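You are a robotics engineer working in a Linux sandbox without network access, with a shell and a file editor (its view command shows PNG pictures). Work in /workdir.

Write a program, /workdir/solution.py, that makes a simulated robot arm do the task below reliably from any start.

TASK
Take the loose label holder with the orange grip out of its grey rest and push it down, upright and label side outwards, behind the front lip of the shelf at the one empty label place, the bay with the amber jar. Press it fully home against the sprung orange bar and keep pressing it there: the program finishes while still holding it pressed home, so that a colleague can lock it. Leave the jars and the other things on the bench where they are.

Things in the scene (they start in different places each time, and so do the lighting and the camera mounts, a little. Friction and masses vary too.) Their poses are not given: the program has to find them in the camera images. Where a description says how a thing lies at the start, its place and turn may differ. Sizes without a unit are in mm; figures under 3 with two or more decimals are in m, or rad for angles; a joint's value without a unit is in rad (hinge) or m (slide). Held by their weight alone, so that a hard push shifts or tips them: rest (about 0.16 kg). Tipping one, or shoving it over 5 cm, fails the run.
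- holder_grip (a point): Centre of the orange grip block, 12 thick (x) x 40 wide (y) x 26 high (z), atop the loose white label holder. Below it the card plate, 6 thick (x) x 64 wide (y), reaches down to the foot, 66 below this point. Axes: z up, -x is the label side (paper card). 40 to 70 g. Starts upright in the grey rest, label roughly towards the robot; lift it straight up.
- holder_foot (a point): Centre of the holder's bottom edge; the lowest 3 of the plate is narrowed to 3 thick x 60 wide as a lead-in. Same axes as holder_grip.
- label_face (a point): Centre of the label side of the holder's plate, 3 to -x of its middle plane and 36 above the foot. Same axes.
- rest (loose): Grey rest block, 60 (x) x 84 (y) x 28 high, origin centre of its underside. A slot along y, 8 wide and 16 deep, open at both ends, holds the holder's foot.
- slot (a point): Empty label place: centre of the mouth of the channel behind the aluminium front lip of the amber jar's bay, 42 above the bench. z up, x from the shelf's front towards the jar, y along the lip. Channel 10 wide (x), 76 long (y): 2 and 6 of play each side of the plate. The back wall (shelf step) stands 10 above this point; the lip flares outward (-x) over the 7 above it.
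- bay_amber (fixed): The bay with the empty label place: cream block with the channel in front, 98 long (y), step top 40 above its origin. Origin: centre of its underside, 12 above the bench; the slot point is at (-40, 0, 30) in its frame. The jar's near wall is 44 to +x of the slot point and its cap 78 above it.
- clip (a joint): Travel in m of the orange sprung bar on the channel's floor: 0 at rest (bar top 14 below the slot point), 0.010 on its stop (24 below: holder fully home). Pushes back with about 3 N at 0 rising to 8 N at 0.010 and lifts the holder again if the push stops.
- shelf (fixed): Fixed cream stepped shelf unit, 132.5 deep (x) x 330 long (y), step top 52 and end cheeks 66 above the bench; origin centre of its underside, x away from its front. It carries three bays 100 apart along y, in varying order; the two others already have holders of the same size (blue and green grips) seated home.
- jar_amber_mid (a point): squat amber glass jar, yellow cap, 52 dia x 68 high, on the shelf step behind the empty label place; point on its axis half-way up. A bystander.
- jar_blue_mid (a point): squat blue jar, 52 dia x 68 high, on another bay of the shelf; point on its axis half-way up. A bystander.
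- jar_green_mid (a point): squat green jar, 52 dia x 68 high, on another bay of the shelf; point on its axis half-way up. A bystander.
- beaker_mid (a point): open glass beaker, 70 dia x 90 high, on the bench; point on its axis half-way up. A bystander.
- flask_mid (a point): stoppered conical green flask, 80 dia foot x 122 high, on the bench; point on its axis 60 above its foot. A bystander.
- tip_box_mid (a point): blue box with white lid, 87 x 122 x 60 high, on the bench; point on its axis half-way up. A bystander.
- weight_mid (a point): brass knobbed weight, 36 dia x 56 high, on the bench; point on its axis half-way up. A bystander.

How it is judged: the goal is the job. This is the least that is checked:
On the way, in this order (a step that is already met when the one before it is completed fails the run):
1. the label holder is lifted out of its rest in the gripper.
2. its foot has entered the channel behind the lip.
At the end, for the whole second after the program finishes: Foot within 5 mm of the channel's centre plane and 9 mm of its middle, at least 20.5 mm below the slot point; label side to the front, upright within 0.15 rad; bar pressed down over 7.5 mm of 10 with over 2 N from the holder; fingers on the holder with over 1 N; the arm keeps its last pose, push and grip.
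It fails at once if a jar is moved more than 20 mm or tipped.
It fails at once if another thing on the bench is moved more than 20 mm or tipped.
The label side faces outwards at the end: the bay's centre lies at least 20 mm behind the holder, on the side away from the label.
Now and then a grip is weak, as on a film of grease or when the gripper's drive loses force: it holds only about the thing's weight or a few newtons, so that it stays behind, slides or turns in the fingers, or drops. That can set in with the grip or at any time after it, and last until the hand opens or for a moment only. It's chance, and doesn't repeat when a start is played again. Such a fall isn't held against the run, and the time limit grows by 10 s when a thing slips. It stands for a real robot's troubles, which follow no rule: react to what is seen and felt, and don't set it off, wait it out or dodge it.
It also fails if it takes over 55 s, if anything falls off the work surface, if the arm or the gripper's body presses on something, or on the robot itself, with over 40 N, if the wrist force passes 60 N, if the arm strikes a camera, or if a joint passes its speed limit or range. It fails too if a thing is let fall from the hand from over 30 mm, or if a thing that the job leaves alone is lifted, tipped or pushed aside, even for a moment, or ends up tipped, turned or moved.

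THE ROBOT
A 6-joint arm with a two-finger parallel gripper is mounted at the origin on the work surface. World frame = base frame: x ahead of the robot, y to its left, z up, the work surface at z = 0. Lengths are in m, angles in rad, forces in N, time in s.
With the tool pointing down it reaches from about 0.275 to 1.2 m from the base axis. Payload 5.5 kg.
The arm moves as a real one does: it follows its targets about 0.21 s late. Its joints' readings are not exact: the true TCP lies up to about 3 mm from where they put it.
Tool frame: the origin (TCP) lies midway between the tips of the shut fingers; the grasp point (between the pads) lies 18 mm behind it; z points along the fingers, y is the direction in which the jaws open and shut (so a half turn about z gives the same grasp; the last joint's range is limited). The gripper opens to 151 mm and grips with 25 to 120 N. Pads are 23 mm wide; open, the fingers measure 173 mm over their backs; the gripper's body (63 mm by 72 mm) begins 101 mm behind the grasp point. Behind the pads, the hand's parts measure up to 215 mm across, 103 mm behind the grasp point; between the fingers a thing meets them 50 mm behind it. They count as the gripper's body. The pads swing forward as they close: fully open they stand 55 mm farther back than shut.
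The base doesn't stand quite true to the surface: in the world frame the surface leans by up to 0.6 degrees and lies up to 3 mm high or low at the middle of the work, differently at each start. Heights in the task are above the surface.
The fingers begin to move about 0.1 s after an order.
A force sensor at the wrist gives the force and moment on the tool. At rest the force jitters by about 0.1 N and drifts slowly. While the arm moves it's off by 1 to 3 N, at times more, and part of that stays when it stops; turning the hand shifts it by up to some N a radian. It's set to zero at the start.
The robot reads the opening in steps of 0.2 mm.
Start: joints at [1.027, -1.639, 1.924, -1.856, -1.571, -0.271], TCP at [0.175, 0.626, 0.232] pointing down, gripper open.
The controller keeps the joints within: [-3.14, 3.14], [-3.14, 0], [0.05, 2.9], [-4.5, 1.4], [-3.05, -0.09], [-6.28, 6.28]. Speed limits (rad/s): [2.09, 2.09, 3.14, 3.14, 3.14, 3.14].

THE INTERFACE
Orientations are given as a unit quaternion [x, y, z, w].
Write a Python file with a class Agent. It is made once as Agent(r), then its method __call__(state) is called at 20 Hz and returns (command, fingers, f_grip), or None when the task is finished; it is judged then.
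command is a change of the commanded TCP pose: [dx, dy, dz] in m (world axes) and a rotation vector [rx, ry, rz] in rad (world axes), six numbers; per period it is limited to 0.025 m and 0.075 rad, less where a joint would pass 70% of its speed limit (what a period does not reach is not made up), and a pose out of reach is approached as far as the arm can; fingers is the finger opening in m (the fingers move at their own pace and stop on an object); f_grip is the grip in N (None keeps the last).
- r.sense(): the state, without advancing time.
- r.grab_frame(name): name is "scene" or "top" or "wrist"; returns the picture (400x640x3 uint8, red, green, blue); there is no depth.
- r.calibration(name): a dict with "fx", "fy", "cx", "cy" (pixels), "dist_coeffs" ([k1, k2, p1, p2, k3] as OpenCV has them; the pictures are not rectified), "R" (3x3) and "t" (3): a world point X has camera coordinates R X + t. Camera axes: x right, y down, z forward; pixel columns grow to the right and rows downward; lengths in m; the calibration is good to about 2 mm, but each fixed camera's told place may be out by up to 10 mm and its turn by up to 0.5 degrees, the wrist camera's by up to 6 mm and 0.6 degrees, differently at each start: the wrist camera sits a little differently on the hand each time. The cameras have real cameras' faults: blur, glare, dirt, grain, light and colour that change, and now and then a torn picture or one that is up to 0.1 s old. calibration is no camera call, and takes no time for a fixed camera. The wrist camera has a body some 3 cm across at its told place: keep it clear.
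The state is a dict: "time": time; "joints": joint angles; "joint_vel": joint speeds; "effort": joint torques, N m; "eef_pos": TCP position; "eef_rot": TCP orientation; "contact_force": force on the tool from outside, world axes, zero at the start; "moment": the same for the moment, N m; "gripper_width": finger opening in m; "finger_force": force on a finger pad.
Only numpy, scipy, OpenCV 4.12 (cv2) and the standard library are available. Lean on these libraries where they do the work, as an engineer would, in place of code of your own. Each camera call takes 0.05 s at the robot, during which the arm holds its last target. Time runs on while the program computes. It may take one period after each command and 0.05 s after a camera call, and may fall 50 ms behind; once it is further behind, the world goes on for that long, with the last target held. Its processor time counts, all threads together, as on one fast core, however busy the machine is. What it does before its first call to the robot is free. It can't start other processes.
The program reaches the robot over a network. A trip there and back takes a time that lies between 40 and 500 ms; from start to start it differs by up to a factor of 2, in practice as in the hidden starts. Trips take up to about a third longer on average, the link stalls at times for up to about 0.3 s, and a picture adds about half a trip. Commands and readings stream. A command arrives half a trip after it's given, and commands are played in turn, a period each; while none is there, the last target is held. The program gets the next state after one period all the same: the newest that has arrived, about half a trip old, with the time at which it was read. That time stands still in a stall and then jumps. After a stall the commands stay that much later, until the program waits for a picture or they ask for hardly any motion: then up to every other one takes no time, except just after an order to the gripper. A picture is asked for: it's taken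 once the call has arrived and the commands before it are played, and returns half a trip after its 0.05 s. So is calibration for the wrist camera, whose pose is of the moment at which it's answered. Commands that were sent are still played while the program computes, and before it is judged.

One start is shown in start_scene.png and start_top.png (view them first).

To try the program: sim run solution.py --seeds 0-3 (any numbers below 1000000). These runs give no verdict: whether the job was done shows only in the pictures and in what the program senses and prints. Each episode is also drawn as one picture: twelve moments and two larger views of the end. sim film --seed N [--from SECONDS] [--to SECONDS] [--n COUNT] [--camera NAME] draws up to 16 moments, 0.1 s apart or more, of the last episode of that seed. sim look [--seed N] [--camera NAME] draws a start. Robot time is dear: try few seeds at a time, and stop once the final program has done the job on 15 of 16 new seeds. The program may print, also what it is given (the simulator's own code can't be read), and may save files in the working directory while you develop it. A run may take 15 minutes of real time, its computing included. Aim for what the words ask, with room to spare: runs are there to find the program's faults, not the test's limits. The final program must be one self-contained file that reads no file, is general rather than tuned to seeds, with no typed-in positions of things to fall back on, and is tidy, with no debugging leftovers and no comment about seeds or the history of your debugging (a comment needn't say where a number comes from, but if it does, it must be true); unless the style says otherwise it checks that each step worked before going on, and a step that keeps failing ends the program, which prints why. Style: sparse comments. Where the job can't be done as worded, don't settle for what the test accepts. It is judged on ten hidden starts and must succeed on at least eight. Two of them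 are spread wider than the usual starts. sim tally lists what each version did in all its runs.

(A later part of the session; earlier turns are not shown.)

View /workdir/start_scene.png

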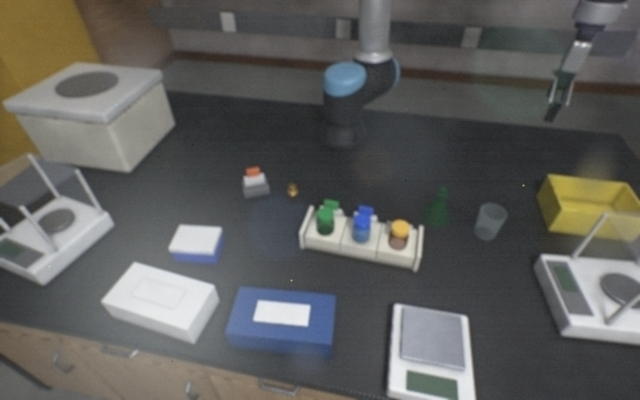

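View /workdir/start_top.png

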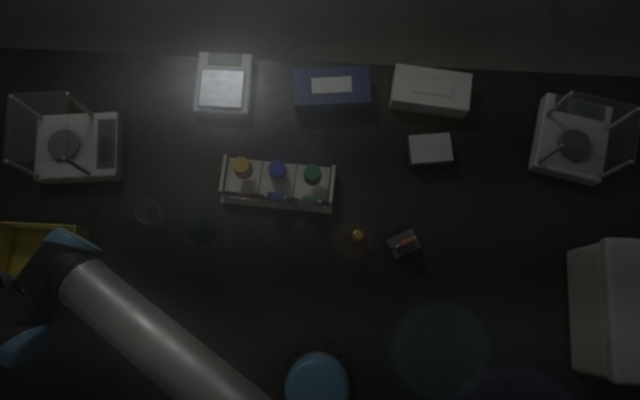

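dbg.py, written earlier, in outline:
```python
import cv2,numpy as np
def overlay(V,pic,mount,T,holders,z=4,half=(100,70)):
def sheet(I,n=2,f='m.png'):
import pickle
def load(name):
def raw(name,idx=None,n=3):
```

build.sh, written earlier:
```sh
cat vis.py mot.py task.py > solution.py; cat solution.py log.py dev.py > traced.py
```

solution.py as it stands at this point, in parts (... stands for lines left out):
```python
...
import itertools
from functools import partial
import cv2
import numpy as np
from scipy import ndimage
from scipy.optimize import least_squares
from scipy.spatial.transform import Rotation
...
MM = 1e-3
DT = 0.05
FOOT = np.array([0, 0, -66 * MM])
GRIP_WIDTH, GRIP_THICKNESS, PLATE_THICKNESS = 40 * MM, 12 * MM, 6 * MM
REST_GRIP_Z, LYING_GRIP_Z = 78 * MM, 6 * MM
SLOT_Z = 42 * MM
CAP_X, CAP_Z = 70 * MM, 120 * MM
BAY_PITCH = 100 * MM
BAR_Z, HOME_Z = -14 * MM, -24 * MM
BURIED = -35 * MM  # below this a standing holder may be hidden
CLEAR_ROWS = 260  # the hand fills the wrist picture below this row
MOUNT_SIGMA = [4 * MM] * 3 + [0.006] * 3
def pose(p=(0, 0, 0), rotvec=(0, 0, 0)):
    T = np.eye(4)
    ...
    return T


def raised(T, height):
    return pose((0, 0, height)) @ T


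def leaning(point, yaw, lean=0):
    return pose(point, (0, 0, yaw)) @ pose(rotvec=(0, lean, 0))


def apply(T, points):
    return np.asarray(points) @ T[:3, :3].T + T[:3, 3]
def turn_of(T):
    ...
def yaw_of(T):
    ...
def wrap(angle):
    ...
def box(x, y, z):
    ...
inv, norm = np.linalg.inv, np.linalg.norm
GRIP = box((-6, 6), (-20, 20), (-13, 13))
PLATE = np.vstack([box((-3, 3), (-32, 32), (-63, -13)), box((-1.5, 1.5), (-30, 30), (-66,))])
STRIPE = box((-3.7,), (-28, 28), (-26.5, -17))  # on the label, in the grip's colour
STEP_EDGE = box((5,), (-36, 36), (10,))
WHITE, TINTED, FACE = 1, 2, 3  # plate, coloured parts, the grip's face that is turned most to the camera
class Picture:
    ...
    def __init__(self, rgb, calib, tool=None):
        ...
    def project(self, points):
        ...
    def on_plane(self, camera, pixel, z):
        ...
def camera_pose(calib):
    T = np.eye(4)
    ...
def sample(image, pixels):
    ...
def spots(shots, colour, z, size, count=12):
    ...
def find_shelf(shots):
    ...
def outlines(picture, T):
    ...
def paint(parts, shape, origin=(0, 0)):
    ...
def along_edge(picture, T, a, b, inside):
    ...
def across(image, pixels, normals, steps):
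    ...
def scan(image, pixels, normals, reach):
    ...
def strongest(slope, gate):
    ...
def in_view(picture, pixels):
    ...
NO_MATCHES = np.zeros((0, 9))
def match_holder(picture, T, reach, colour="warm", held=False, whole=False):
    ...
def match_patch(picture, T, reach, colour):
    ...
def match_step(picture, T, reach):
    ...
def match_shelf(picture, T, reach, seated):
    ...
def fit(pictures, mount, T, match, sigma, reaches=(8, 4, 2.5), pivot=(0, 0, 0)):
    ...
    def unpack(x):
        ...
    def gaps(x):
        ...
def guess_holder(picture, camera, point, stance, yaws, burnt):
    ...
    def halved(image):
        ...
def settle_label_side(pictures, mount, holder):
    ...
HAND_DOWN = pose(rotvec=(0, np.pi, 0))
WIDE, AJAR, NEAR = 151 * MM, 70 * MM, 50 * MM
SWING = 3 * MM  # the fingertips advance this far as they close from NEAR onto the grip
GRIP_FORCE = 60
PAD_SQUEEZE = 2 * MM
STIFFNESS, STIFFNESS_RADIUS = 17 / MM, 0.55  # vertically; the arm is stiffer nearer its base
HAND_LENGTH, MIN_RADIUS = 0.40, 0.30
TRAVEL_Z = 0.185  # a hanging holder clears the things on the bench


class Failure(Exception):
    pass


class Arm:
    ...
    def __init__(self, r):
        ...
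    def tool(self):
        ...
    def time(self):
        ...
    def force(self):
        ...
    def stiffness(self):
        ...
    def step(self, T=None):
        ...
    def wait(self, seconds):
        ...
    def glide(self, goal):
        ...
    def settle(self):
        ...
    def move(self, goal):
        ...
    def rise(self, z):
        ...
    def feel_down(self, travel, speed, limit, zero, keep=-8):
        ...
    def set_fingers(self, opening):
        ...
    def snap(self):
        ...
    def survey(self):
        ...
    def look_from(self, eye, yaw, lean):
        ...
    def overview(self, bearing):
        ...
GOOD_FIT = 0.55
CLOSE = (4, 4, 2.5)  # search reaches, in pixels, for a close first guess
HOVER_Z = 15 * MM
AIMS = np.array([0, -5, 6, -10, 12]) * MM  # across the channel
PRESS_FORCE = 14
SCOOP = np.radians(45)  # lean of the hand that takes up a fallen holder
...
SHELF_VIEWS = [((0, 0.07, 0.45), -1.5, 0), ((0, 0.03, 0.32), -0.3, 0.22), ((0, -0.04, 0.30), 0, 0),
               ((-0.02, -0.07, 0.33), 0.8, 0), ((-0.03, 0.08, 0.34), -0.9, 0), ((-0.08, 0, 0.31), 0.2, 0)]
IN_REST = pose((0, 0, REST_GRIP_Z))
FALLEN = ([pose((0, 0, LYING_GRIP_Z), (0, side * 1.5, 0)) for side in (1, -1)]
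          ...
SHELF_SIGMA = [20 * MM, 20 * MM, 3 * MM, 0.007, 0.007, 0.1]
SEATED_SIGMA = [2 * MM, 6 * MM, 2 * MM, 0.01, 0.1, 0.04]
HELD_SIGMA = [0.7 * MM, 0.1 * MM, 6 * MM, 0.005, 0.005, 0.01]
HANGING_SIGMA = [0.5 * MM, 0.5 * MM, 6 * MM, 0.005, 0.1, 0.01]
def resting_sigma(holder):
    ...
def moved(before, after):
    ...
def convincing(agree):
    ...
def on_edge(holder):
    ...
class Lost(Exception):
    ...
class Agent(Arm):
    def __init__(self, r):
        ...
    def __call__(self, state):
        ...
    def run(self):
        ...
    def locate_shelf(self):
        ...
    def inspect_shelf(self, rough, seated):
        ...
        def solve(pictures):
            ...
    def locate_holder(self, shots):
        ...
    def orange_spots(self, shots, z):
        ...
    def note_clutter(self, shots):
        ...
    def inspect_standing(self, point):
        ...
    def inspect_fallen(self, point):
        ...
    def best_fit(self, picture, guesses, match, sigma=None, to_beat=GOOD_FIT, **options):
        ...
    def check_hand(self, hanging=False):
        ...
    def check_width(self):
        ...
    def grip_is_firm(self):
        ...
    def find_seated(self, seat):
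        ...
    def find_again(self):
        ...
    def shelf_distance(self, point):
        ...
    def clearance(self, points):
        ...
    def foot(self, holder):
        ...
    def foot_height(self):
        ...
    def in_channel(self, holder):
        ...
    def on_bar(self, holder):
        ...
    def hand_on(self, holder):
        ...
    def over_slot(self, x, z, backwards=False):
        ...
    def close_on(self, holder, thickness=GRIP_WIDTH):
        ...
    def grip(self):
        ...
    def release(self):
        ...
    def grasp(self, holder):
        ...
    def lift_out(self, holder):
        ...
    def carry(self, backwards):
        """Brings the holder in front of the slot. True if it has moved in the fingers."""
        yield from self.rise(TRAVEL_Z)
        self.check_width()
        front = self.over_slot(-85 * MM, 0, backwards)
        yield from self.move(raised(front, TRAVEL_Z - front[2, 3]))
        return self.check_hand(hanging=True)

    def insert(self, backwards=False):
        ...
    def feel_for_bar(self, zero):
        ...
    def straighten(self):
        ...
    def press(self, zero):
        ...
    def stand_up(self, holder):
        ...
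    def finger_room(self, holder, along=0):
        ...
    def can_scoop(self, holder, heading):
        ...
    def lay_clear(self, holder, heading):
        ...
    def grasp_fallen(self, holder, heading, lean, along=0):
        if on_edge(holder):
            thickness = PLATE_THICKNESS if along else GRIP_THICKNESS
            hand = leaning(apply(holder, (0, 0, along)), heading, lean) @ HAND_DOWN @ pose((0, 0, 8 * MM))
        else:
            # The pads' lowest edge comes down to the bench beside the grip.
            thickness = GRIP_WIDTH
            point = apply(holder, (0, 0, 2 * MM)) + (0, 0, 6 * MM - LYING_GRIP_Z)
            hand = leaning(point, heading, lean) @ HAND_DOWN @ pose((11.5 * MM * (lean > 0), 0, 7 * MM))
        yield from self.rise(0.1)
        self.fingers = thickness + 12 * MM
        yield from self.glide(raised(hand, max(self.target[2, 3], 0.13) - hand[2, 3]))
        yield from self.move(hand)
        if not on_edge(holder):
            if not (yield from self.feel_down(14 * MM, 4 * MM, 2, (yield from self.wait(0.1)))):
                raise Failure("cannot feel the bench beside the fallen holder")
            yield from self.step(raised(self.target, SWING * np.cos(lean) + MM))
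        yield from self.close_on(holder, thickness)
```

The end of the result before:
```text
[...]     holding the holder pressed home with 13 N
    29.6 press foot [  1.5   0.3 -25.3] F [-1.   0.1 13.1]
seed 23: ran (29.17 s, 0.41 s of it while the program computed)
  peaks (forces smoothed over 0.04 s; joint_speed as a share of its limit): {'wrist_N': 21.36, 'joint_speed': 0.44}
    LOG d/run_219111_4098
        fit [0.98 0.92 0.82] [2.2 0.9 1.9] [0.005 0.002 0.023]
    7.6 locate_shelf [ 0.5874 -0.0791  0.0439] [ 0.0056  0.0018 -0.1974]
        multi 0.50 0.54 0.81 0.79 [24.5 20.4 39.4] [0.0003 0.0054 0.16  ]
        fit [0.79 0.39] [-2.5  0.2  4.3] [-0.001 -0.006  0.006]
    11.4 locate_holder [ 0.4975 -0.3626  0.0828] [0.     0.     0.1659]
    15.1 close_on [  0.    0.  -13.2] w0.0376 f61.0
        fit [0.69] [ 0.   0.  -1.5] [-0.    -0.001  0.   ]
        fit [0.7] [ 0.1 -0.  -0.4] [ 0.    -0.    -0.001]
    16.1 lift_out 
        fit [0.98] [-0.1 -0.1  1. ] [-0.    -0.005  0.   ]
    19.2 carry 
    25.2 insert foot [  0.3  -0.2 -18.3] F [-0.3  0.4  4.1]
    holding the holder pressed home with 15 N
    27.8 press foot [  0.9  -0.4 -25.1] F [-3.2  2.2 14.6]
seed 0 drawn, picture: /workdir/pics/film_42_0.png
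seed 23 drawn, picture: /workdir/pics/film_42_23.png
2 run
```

```bash
cd /workdir; awk 'length>120' solution.py; md5sum solution.py; sim run solution.py --seeds 100-107 | grep -v printed:
cat > ends.py <<'E'
import sys,glob,os
from dbg import *
I=[]
for s in range(int(sys.argv[1]),int(sys.argv[2])+1):
    f=max(glob.glob(f'pics/film_*_{s}.png'),key=os.path.getmtime);im=cv2.imread(f)
    t=np.hstack([im[675:1125,:600],np.vstack([im[:225,:300],im[450:675,900:1200]])]);cv2.putText(t,str(s),(250,30),0,1,(0,255,255),2);I.append(t)
sheet(I)
E
rm m.png; python3 ends.py 100 107
```

View /workdir/m.png

```text
bb43a196f3d7aecdf479941d13126e76  solution.py
seed 100: ran (29.97 s, 0.23 s of it while the program computed)
  peaks (forces smoothed over 0.04 s; joint_speed as a share of its limit): {'wrist_N': 21.81, 'joint_speed': 0.48}
    holding the holder pressed home with 15 N
seed 101: ran (29.37 s, 0.26 s of it while the program computed)
  peaks (forces smoothed over 0.04 s; joint_speed as a share of its limit): {'wrist_N': 19.52, 'joint_speed': 0.63}
    holding the holder pressed home with 14 N
seed 102: ran (28.76 s, 0.35 s of it while the program computed)
  peaks (forces smoothed over 0.04 s; joint_speed as a share of its limit): {'wrist_N': 19.15, 'joint_speed': 0.55}
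    holding the holder pressed home with 16 N
seed 103: ran (28.94 s, 0.19 s of it while the program computed)
  peaks (forces smoothed over 0.04 s; joint_speed as a share of its limit): {'wrist_N': 20.52, 'joint_speed': 0.43}
    holding the holder pressed home with 16 N
seed 104: ran (30.12 s, 0.29 s of it while the program computed)
  peaks (forces smoothed over 0.04 s; joint_speed as a share of its limit): {'wrist_N': 21.32, 'joint_speed': 0.48}
    holding the holder pressed home with 15 N
seed 105: ran (33.12 s, 0.31 s of it while the program computed)
  peaks (forces smoothed over 0.04 s; joint_speed as a share of its limit): {'wrist_N': 20.78, 'joint_speed': 0.54}
    the holder is not held firmly home; gripping again
    holding the holder pressed home with 13 N
seed 106: ran (30.4 s, 0.33 s of it while the program computed)
  peaks (forces smoothed over 0.04 s; joint_speed as a share of its limit): {'wrist_N': 23.17, 'joint_speed': 0.58}
    holding the holder pressed home with 15 N
seed 107: ran (30.47 s, 0.17 s of it while the program computed)
  peaks (forces smoothed over 0.04 s; joint_speed as a share of its limit): {'wrist_N': 20.46, 'joint_speed': 0.54}
    holding the holder pressed home with 14 N
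seed 100 drawn, picture: /workdir/pics/film_50_100.png
seed 101 drawn, picture: /workdir/pics/film_50_101.png
seed 102 drawn, picture: /workdir/pics/film_50_102.png
seed 103 drawn, picture: /workdir/pics/film_50_103.png
seed 104 drawn, picture: /workdir/pics/film_50_104.png
seed 105 drawn, picture: /workdir/pics/film_50_105.png
seed 106 drawn, picture: /workdir/pics/film_50_106.png
seed 107 drawn, picture: /workdir/pics/film_50_107.png
8 run
```

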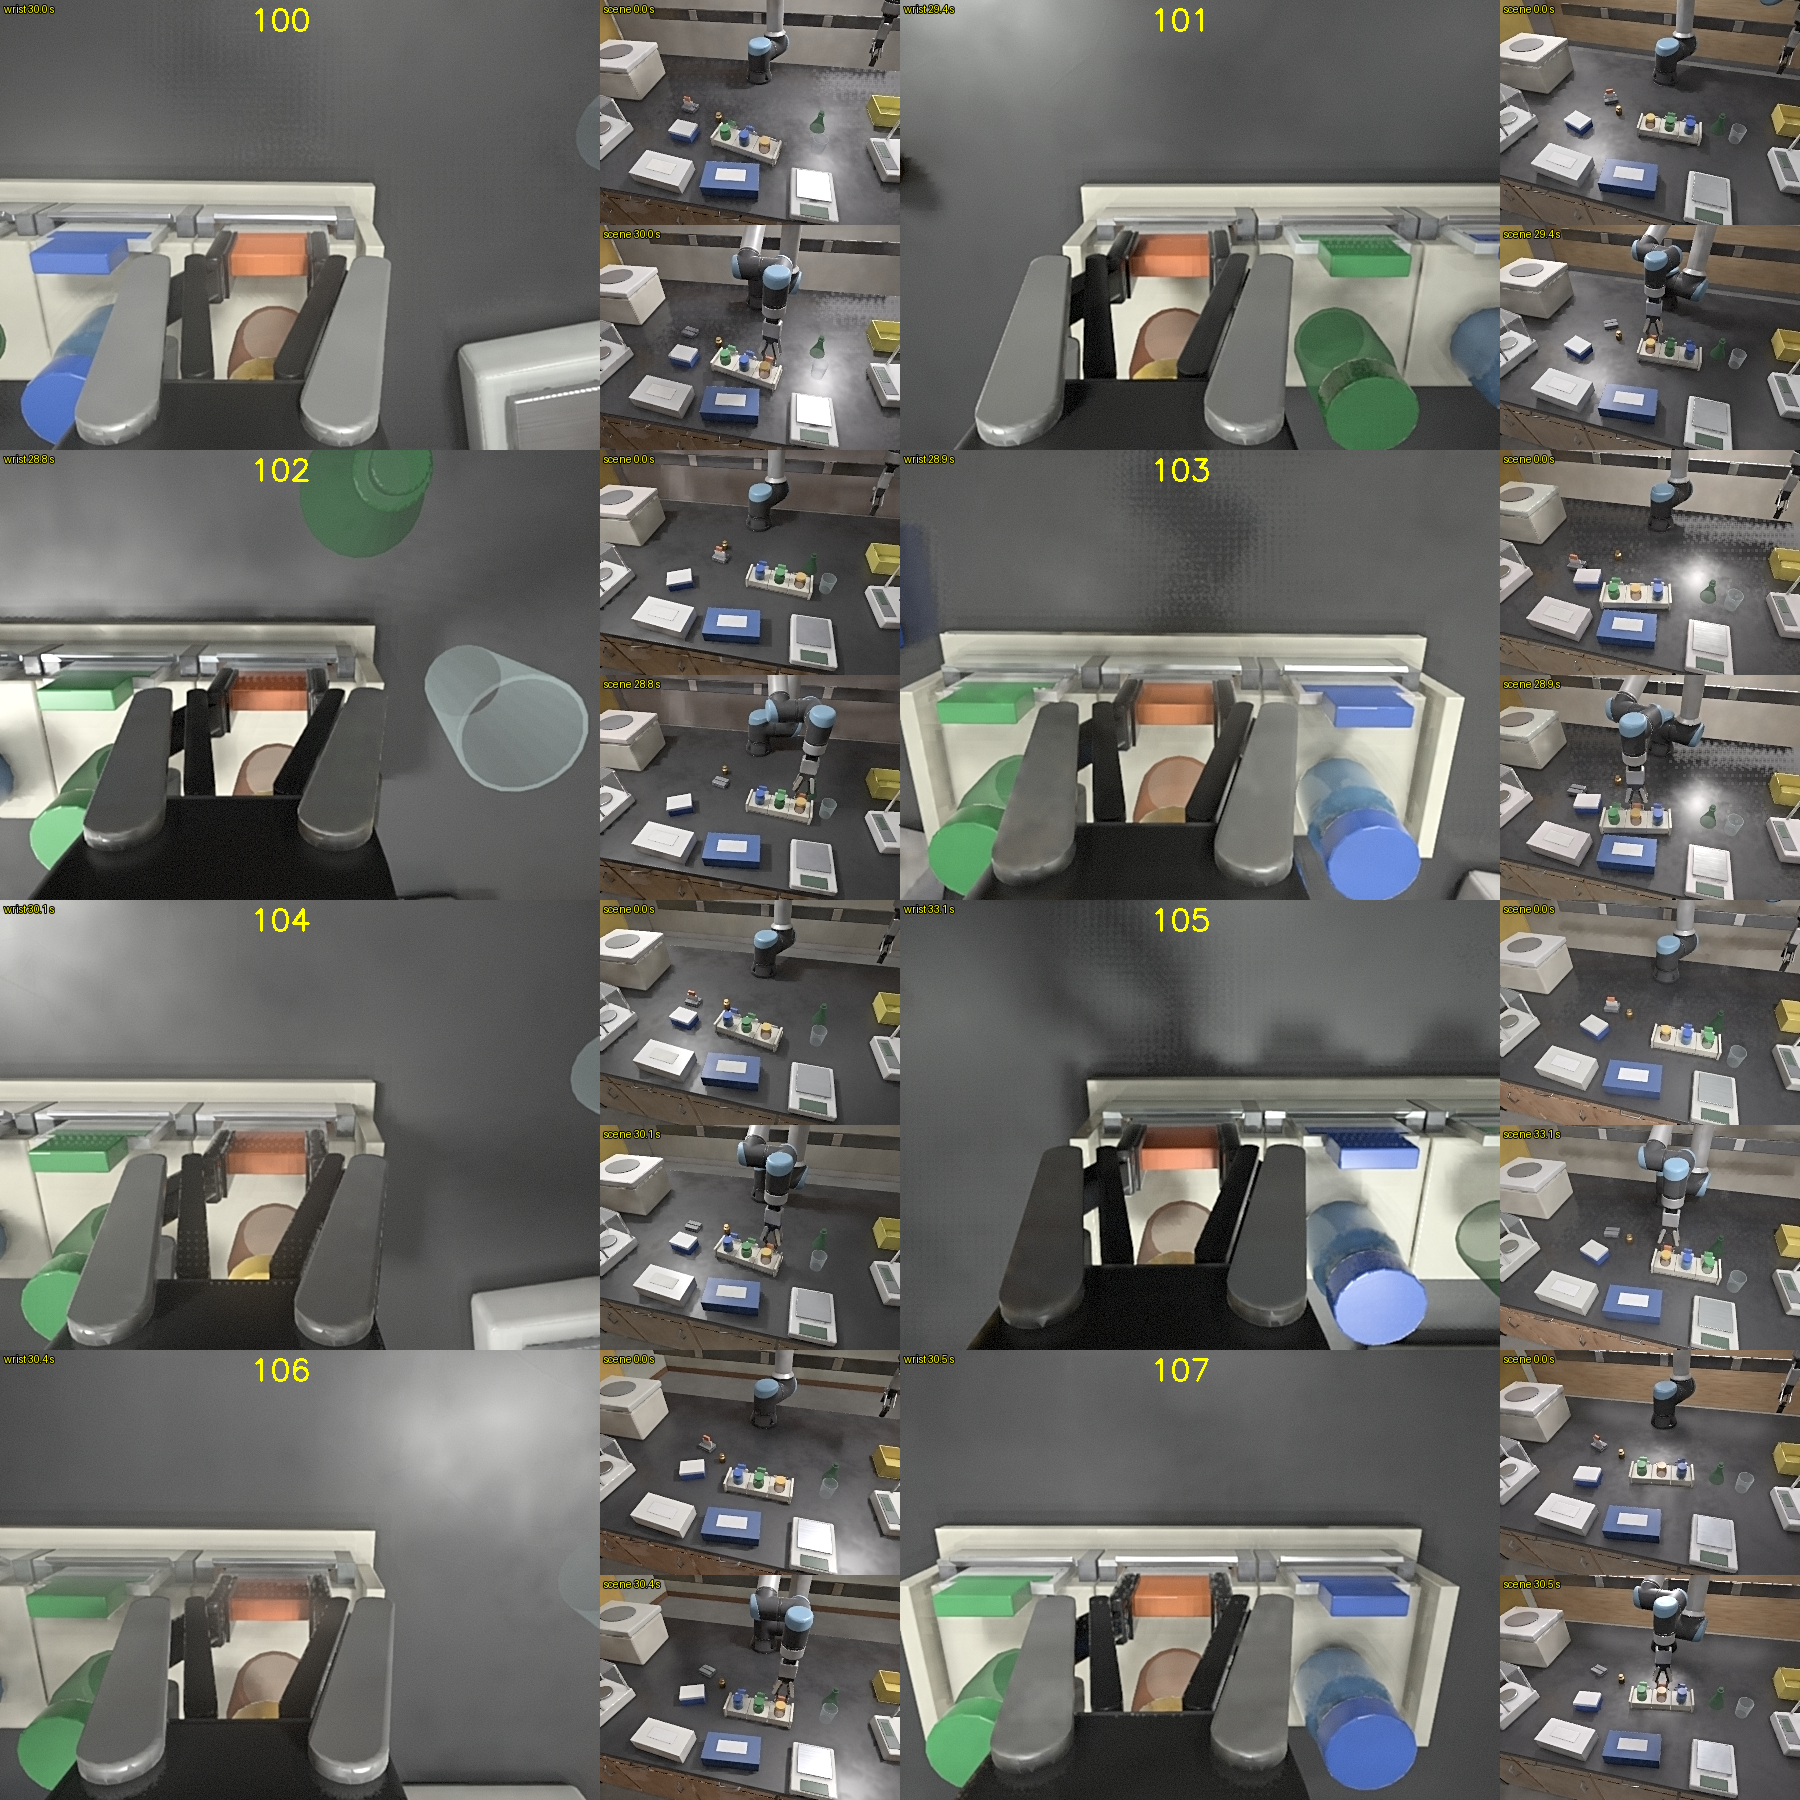

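```bash
cd /workdir; python3 - <<'E'
s=open('mot.py').read().replace("TRAVEL_Z = 0.185","TRAVEL_Z = 0.21");open('mot.py','w').write(s)
s=open('task.py').read()
s=s.replace('''        front = self.over_slot(-85 * MM, 0, backwards)
        yield from self.move(raised(front, TRAVEL_Z - front[2, 3]))
        return self.check_hand(hanging=True)
''','''        yield from self.move(at_height(self.over_slot(-90 * MM, 0, backwards), TRAVEL_Z))
        slipped = self.check_hand(hanging=True)
        yield from self.glide(at_height(self.over_slot(-10 * MM, 0, backwards), TRAVEL_Z))
        return slipped
''').replace("Brings the holder in front of the slot. True","Brings the holder over the slot, with a look at it on the way. True")
s=s.replace("raised(hand, max(self.target[2, 3], 0.13) - hand[2, 3])","at_height(hand, max(self.target[2, 3], 0.14))")
open('task.py','w').write(s)
s=open('vis.py').read().replace("def leaning(","def at_height(T, z):\n    return raised(T, z - T[2, 3])\n\n\ndef leaning(");open('vis.py','w').write(s)
E
sh build.sh; awk 'length>120' solution.py; md5sum solution.py; sim run solution.py --seeds 200-207 | grep -v "printed:\|drawn"; rm m.png; python3 ends.py 200 207
```

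View /workdir/m.png

```text
1cf75544d705b5a138eeaf4eab371eb4  solution.py
seed 200: ran (31.62 s, 0.17 s of it while the program computed)
  peaks (forces smoothed over 0.04 s; joint_speed as a share of its limit): {'wrist_N': 18.9, 'joint_speed': 0.54}
    holding the holder pressed home with 12 N
seed 201: ran (30.94 s, 0.24 s of it while the program computed)
  peaks (forces smoothed over 0.04 s; joint_speed as a share of its limit): {'wrist_N': 18.38, 'joint_speed': 0.62}
    holding the holder pressed home with 14 N
seed 202: ran (30.64 s, 0.24 s of it while the program computed)
  peaks (forces smoothed over 0.04 s; joint_speed as a share of its limit): {'wrist_N': 20.82, 'joint_speed': 0.46}
    holding the holder pressed home with 15 N
seed 203: ran (30.81 s, 0.19 s of it while the program computed)
  peaks (forces smoothed over 0.04 s; joint_speed as a share of its limit): {'wrist_N': 21.87, 'joint_speed': 0.57}
    holding the holder pressed home with 14 N
seed 204: ran (29.77 s, 0.26 s of it while the program computed)
  peaks (forces smoothed over 0.04 s; joint_speed as a share of its limit): {'wrist_N': 19.47, 'joint_speed': 0.46}
    holding the holder pressed home with 13 N
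seed 205: ran (30.17 s, 0.22 s of it while the program computed)
  peaks (forces smoothed over 0.04 s; joint_speed as a share of its limit): {'wrist_N': 19.97, 'joint_speed': 0.63}
    holding the holder pressed home with 15 N
seed 206: ran (46.08 s, 0.47 s of it while the program computed)
  peaks (forces smoothed over 0.04 s; joint_speed as a share of its limit): {'wrist_N': 17.29, 'joint_speed': 0.5}
    the holder slipped - setting it down to grip again
    the holder slipped - setting it down to grip again
    the holder moved in the fingers; allowing for it
    holding the holder pressed home with 14 N
seed 207: ran (29.32 s, 0.29 s of it while the program computed)
  peaks (forces smoothed over 0.04 s; joint_speed as a share of its limit): {'wrist_N': 22.12, 'joint_speed': 0.51}
    holding the holder pressed home with 15 N
8 run
```

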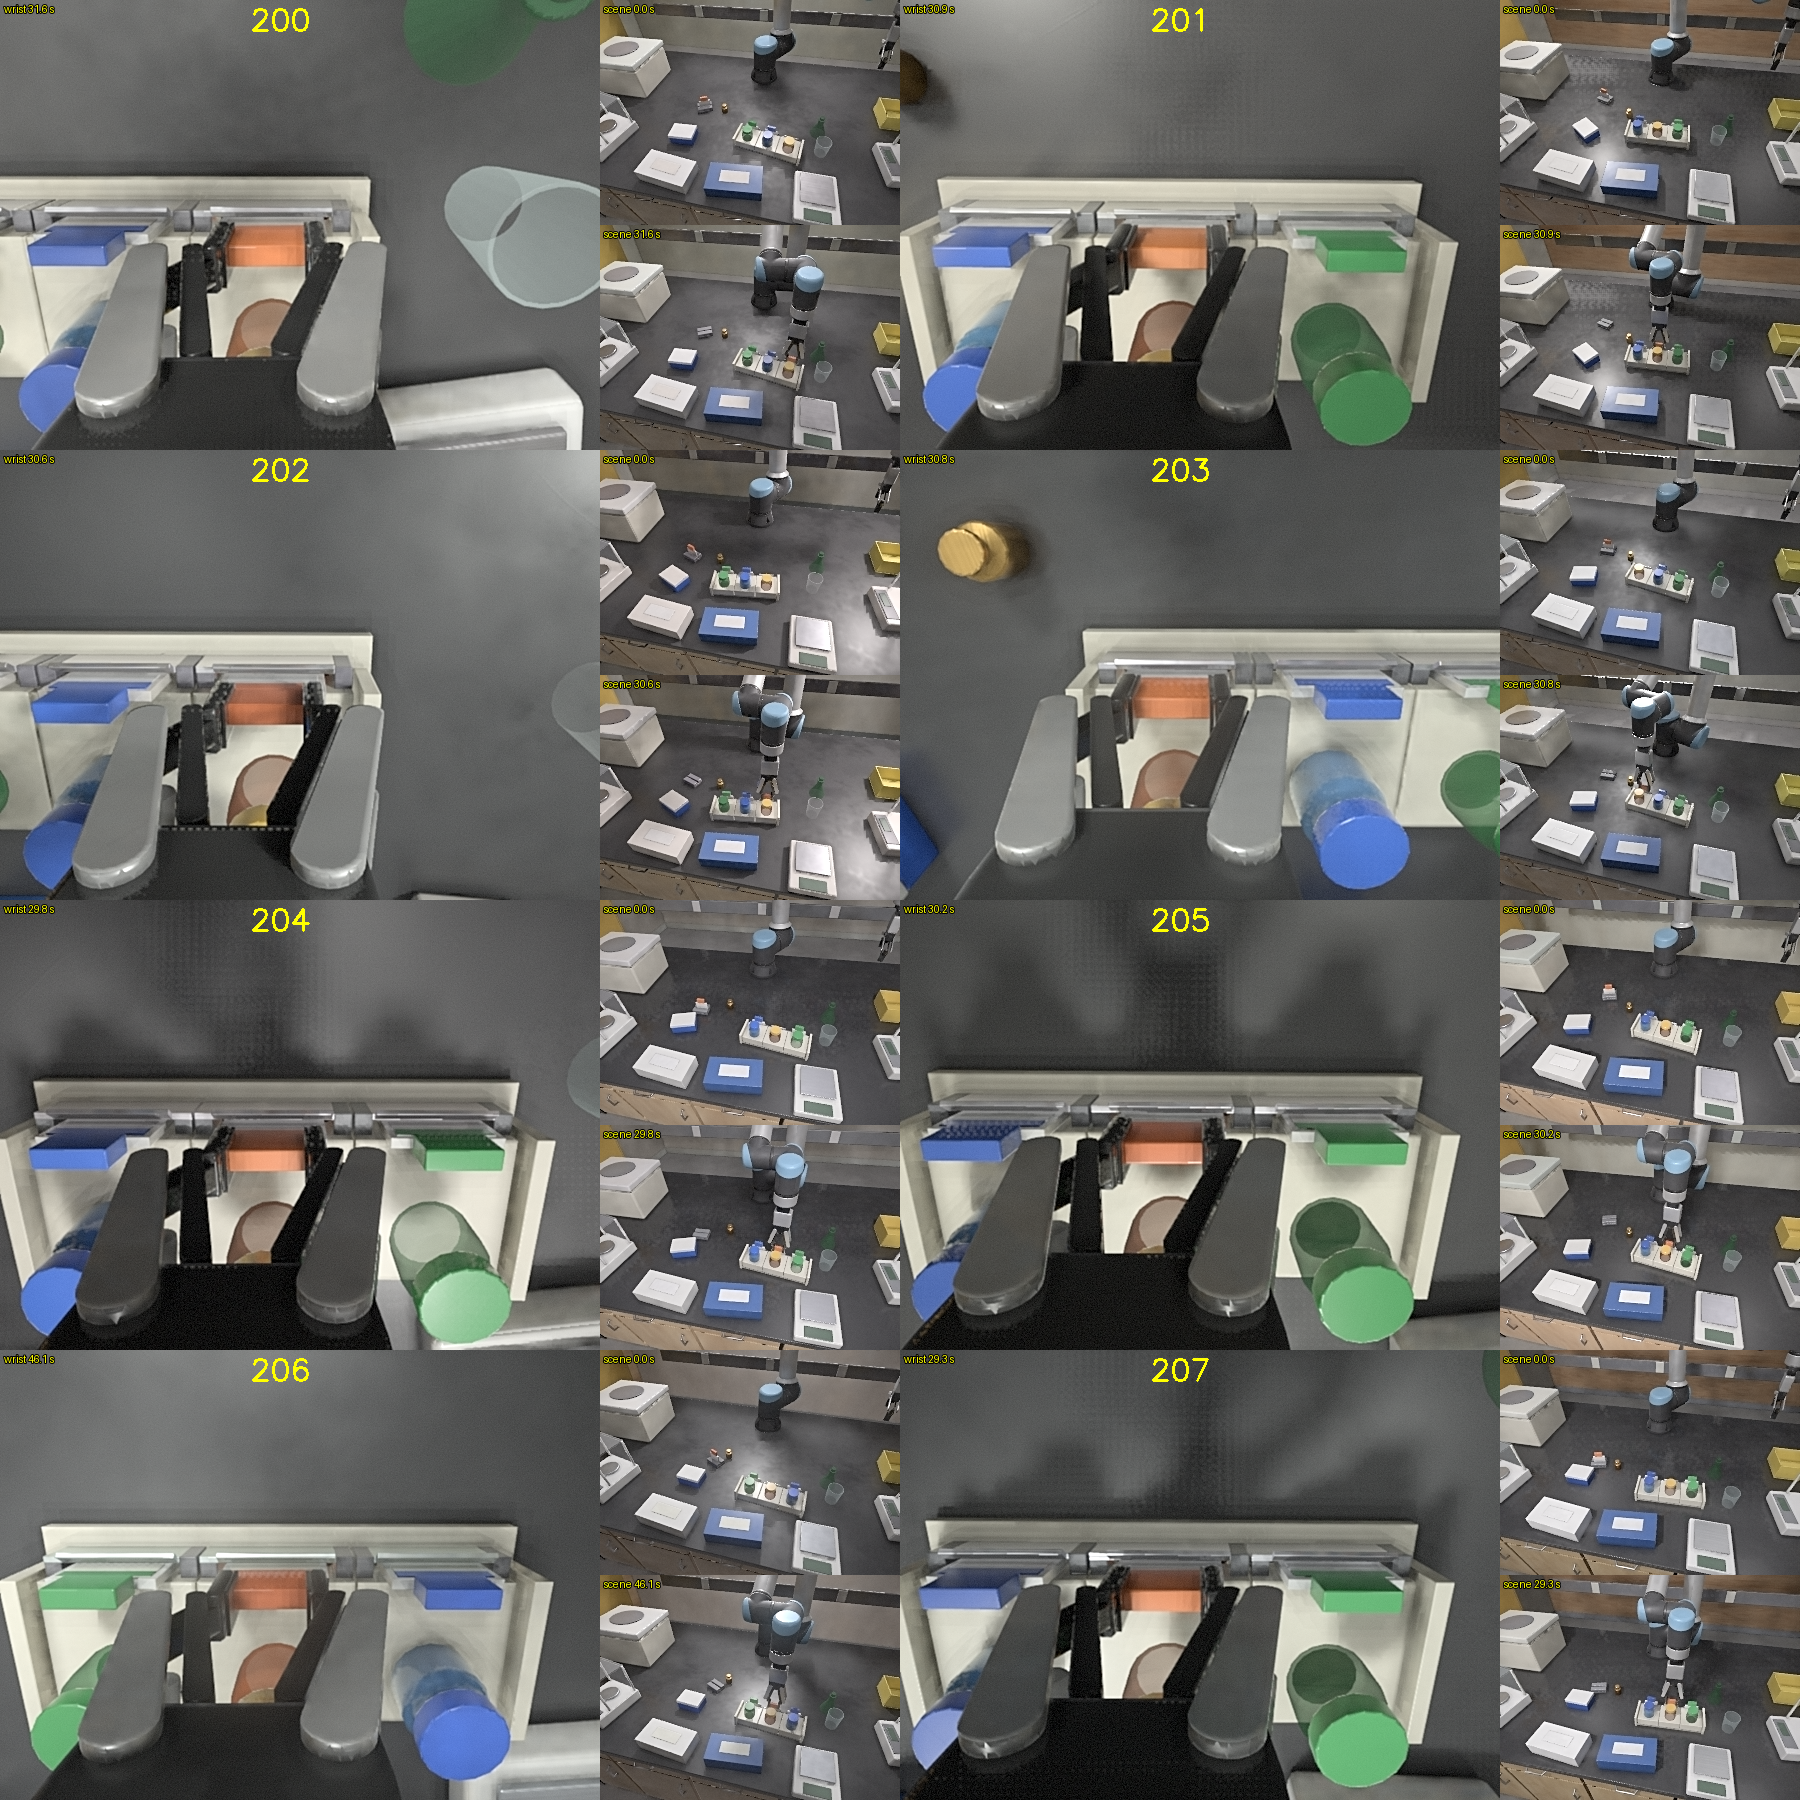

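```bash
cd /workdir; f=$(sim film --seed 206 --from 14.4 --to 17.7 --n 12 --camera wrist | awk '{print $2}'); cp $f slip.png; sim run solution.py --seeds 208-215 | grep -v "printed:\|drawn"; rm m.png; python3 ends.py 208 215
```

View /workdir/slip.png

View /workdir/m.png

```text
seed 208: ran (29.22 s, 0.33 s of it while the program computed)
  peaks (forces smoothed over 0.04 s; joint_speed as a share of its limit): {'wrist_N': 18.27, 'joint_speed': 0.51}
    holding the holder pressed home with 15 N
seed 209: ran (31.47 s, 0.21 s of it while the program computed)
  peaks (forces smoothed over 0.04 s; joint_speed as a share of its limit): {'wrist_N': 18.97, 'joint_speed': 0.56}
    holding the holder pressed home with 13 N
seed 210: ran (29.48 s, 0.32 s of it while the program computed)
  peaks (forces smoothed over 0.04 s; joint_speed as a share of its limit): {'wrist_N': 20.66, 'joint_speed': 0.43}
    holding the holder pressed home with 16 N
seed 211: ran (30.3 s, 0.2 s of it while the program computed)
  peaks (forces smoothed over 0.04 s; joint_speed as a share of its limit): {'wrist_N': 18.49, 'joint_speed': 0.59}
    holding the holder pressed home with 14 N
seed 212: ran (30.82 s, 0.26 s of it while the program computed)
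  peaks (forces smoothed over 0.04 s; joint_speed as a share of its limit): {'wrist_N': 17.9, 'joint_speed': 0.63}
    holding the holder pressed home with 14 N
seed 213: ran (29.43 s, 0.36 s of it while the program computed)
  peaks (forces smoothed over 0.04 s; joint_speed as a share of its limit): {'wrist_N': 18.58, 'joint_speed': 0.49}
    holding the holder pressed home with 15 N
seed 214: ran (30.12 s, 0.19 s of it while the program computed)
  peaks (forces smoothed over 0.04 s; joint_speed as a share of its limit): {'wrist_N': 20.06, 'joint_speed': 0.54}
    holding the holder pressed home with 14 N
seed 215: ran (29.2 s, 0.34 s of it while the program computed)
  peaks (forces smoothed over 0.04 s; joint_speed as a share of its limit): {'wrist_N': 20.99, 'joint_speed': 0.47}
    holding the holder pressed home with 16 N
8 run
```

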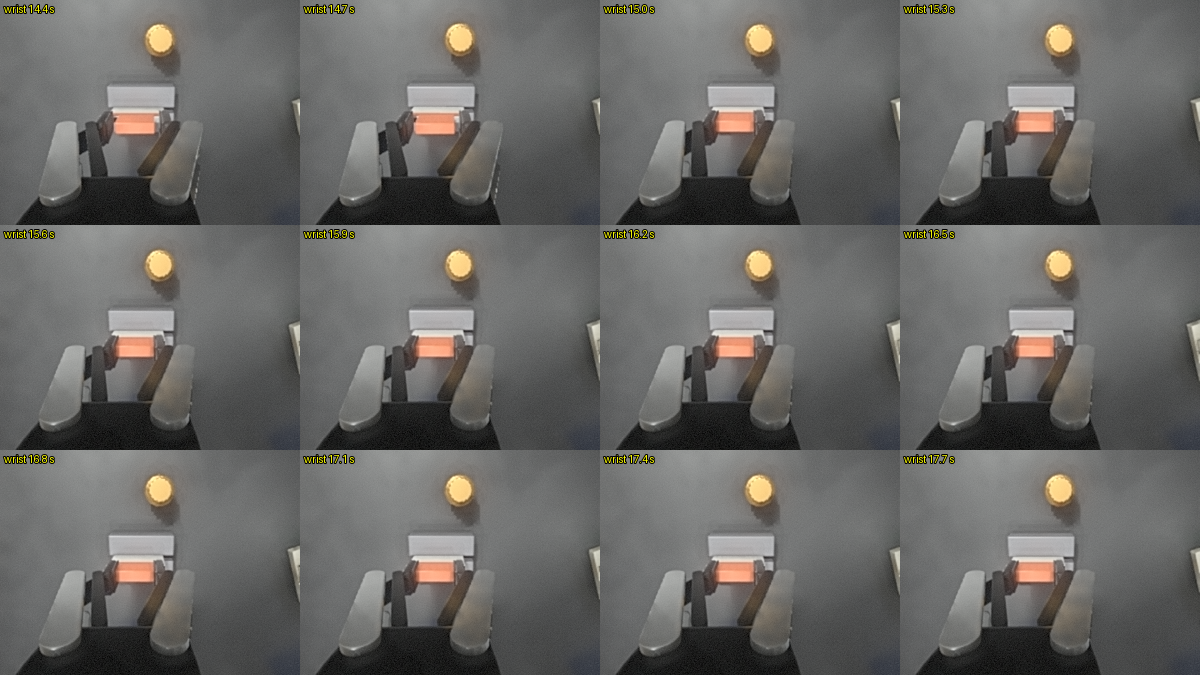

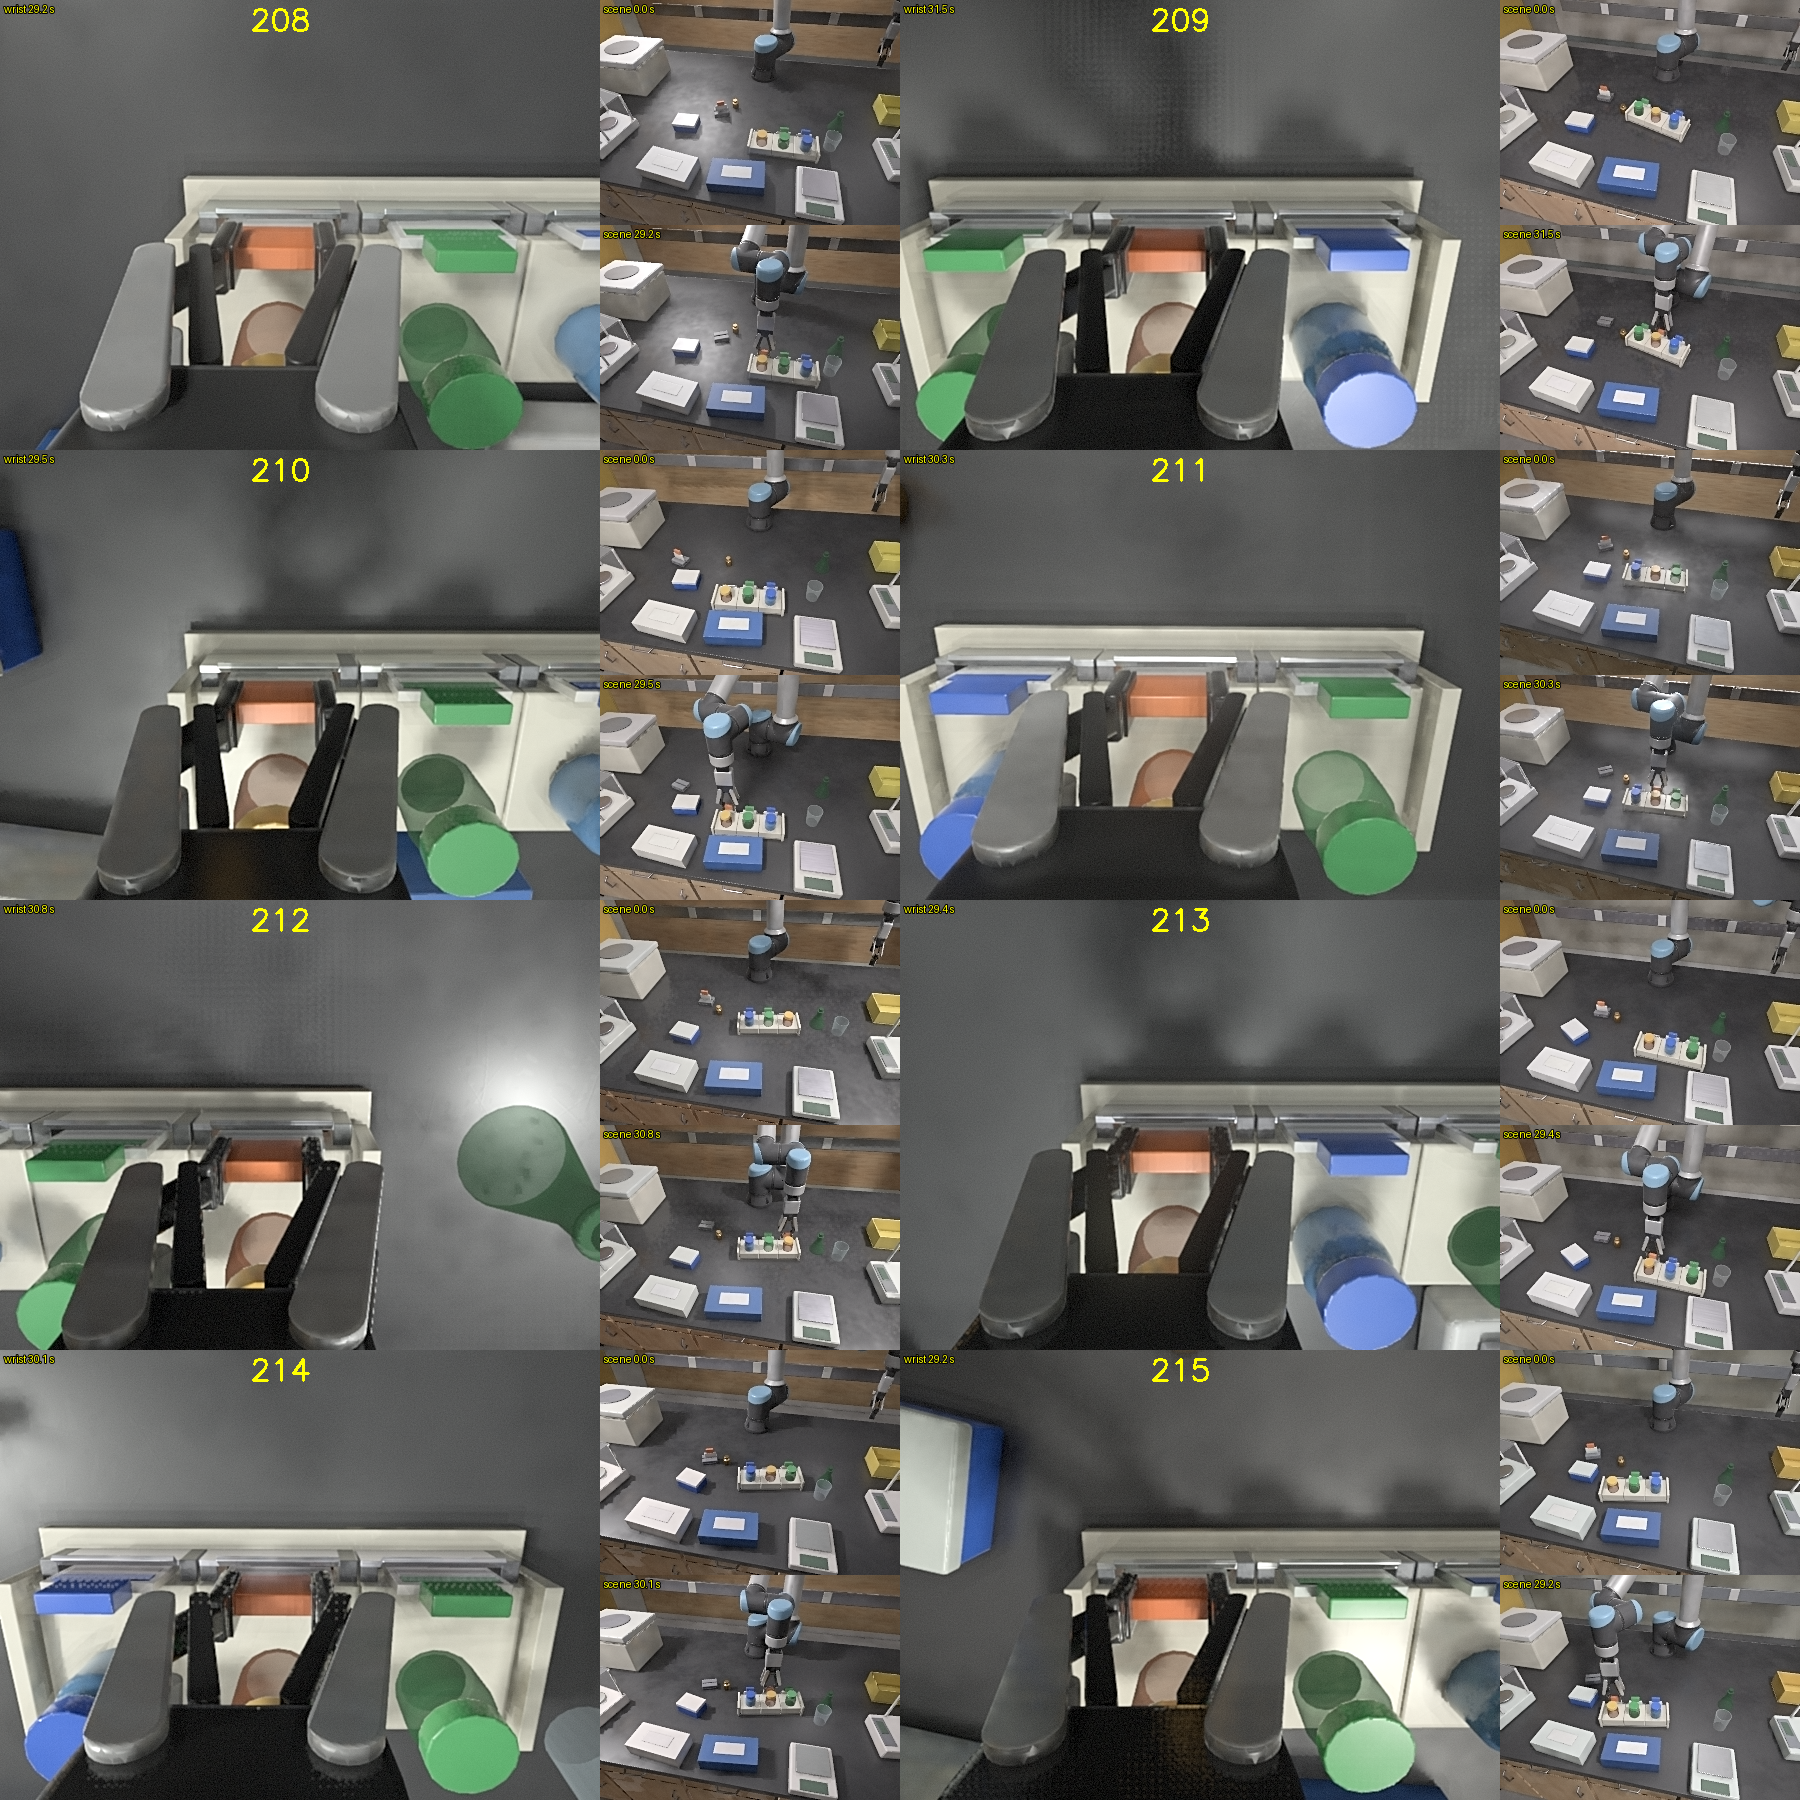

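```bash
cd /workdir; sim run traced.py --seeds 206 | grep -v printed:; md5sum solution.py; sim tally solution.py
```

```text
seed 206: ran (53.58 s, 0.69 s of it while the program computed)
  peaks (forces smoothed over 0.04 s; joint_speed as a share of its limit): {'wrist_N': 21.23, 'joint_speed': 0.5}
    LOG d/run_219666_9522
        fit [1.   0.77 0.79] [ 7.5 -3.6 -2.4] [-0.003  0.002  0.036]
    7.4 locate_shelf [0.5862 0.1227 0.0396] [-0.0027  0.0025 -0.0857]
        multi 0.90 [26.3 11.  39.2] [ 0.0019  0.0016 -0.4735]
        fit [0.88 0.81] [-2.4 -1.   4.3] [ 0.001 -0.006  0.   ]
    11.4 locate_holder [ 0.4565 -0.2318  0.0768] [ 0.     0.    -0.473]
    15.1 close_on [  0.    0.  -14.4] w0.0376 f61.1
        fit [0.47] [-0.2 -0.  -2.9] [-0.     0.001  0.001]
        fit [0.53] [-0.1  0.  -3. ] [-0.  0.  0.]
        fit [0.47] [-0.2  0.  -3. ] [-0.     0.001  0.001]
        multi 0.91 [-0.3  0.  -9.5] [-0.0002 -0.001  -0.4737]
    the holder slipped - setting it down to grip again
        multi 0.82 0.27 0.76 0.32 0.07 0.00 [-0.1 -0.5 26. ] [ 0.0003 -0.0015 -0.474 ]
    19.5 find_seated [ 0.4563 -0.2323  0.0758] [ 0.0003 -0.0015 -0.474 ]
    22.9 close_on [ -0.    0.  -13.4] w0.0376 f61.1
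        fit [0.45] [-0.2 -0.  -1.8] [ 0.     0.001 -0.001]
        fit [0.41] [-0.1  0.  -1.9] [ 0.     0.001 -0.001]
        fit [0.48] [-0.2  0.  -1.1] [ 0.     0.002 -0.   ]
        multi 0.95 [-0.3  0.  -8.8] [-0.0003 -0.0036 -0.4733]
    the holder slipped - setting it down to grip again
        multi 0.84 0.53 0.70 0.29 0.10 0.00 [ 0.  -0.7 26.3] [ 0.0036  0.0126 -0.4663]
    27.4 find_seated [ 0.4561 -0.2325  0.0755] [ 0.0036  0.0126 -0.4663]
    30.8 close_on [  0.1   0.  -13.1] w0.0376 f61.1
        fit [0.44] [-0.1  0.  -1.7] [ 0.  0. -0.]
    31.28 FORCE DROP 30.887457132339478 0.038807999999999995 [ 0.4559 -0.2323  0.0629]
        fit [0.03] [ 0.  -0.   0.8] [-0.  0.  0.]
        fit [0.02] [0.  0.  0.9] [-0.  0.  0.]
        multi 0.47 0.98 [-0.3 -0.  -2.7] [ 0.0028  0.0102 -0.4633]
    the holder slipped - setting it down to grip again
        multi 0.99 [ 5.  -1.5 26.4] [-0.0178 -0.0798 -0.4733]
    34.8 find_seated [ 0.4513 -0.231   0.0754] [-0.0178 -0.0798 -0.4733]
    38.2 close_on [ -0.5   0.  -13.1] w0.0376 f61.1
        fit [0.59] [-0.  -0.  -1.5] [-0.    -0.     0.001]
        fit [0.91] [ 0.4 -0.  -1.9] [ 0.    -0.002 -0.001]
    39.6 lift_out 
        fit [0.89] [ 0.1 -0.   0. ] [-0.    -0.024 -0.001]
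    43.8 carry 
    49.7 insert foot [  0.3   0.1 -19.6] F [-0.9 -0.1  4.5]
    holding the holder pressed home with 14 N
    52.2 press foot [  0.8   0.1 -26.2] F [-3.6 -0.3 14.3]
seed 206 drawn, picture: /workdir/pics/film_67_206.png
1 run
1cf75544d705b5a138eeaf4eab371eb4  solution.py
versions 1-17: 28 runs
version 18, inj_off.py: 1 runs, on seeds 15; peak wrist force 22 N, highest fall 0 mm, largest shift of a thing to be left alone 0 mm
version 19, inj_late.py: 2 runs, on seeds 18-19; peak wrist force 18 N, highest fall 105 mm, largest shift of a thing to be left alone 0 mm
version 20, inj_drop.py: 1 runs, on seeds 20; peak wrist force 13 N, highest fall 63 mm, largest shift of a thing to be left alone 1 mm
version 21, inj_flat.py: 1 runs, on seeds 17; peak wrist force 17 N, highest fall 64 mm, largest shift of a thing to be left alone 1 mm
version 22, inj_flat.py: 1 runs, on seeds 16; peak wrist force 21 N, highest fall 62 mm, largest shift of a thing to be left alone 1 mm
version 23, inj_flat.py: 1 runs, on seeds 16; peak wrist force 25 N, highest fall 68 mm, largest shift of a thing to be left alone 1 mm
version 24, blind.py: 1 runs, on seeds 21; peak wrist force 16 N, highest fall 0 mm, largest shift of a thing to be left alone 0 mm
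version 25, traced.py: 4 runs, on seeds 0,22-24; peak wrist force 20 N, highest fall 0 mm, largest shift of a thing to be left alone 0 mm
version 26, traced.py: 2 runs, on seeds 0,23; peak wrist force 22 N, highest fall 0 mm, largest shift of a thing to be left alone 0 mm
version 27, solution.py: 8 runs, on seeds 100-107; peak wrist force 23 N, highest fall 0 mm, largest shift of a thing to be left alone 1 mm
version 28, solution.py as it stands: 16 runs, on seeds 200-215; peak wrist force 22 N, highest fall 0 mm, largest shift of a thing to be left alone 1 mm
version 29, traced.py: 1 runs, on seeds 206; peak wrist force 21 N, highest fall 0 mm, largest shift of a thing to be left alone 0 mm
```

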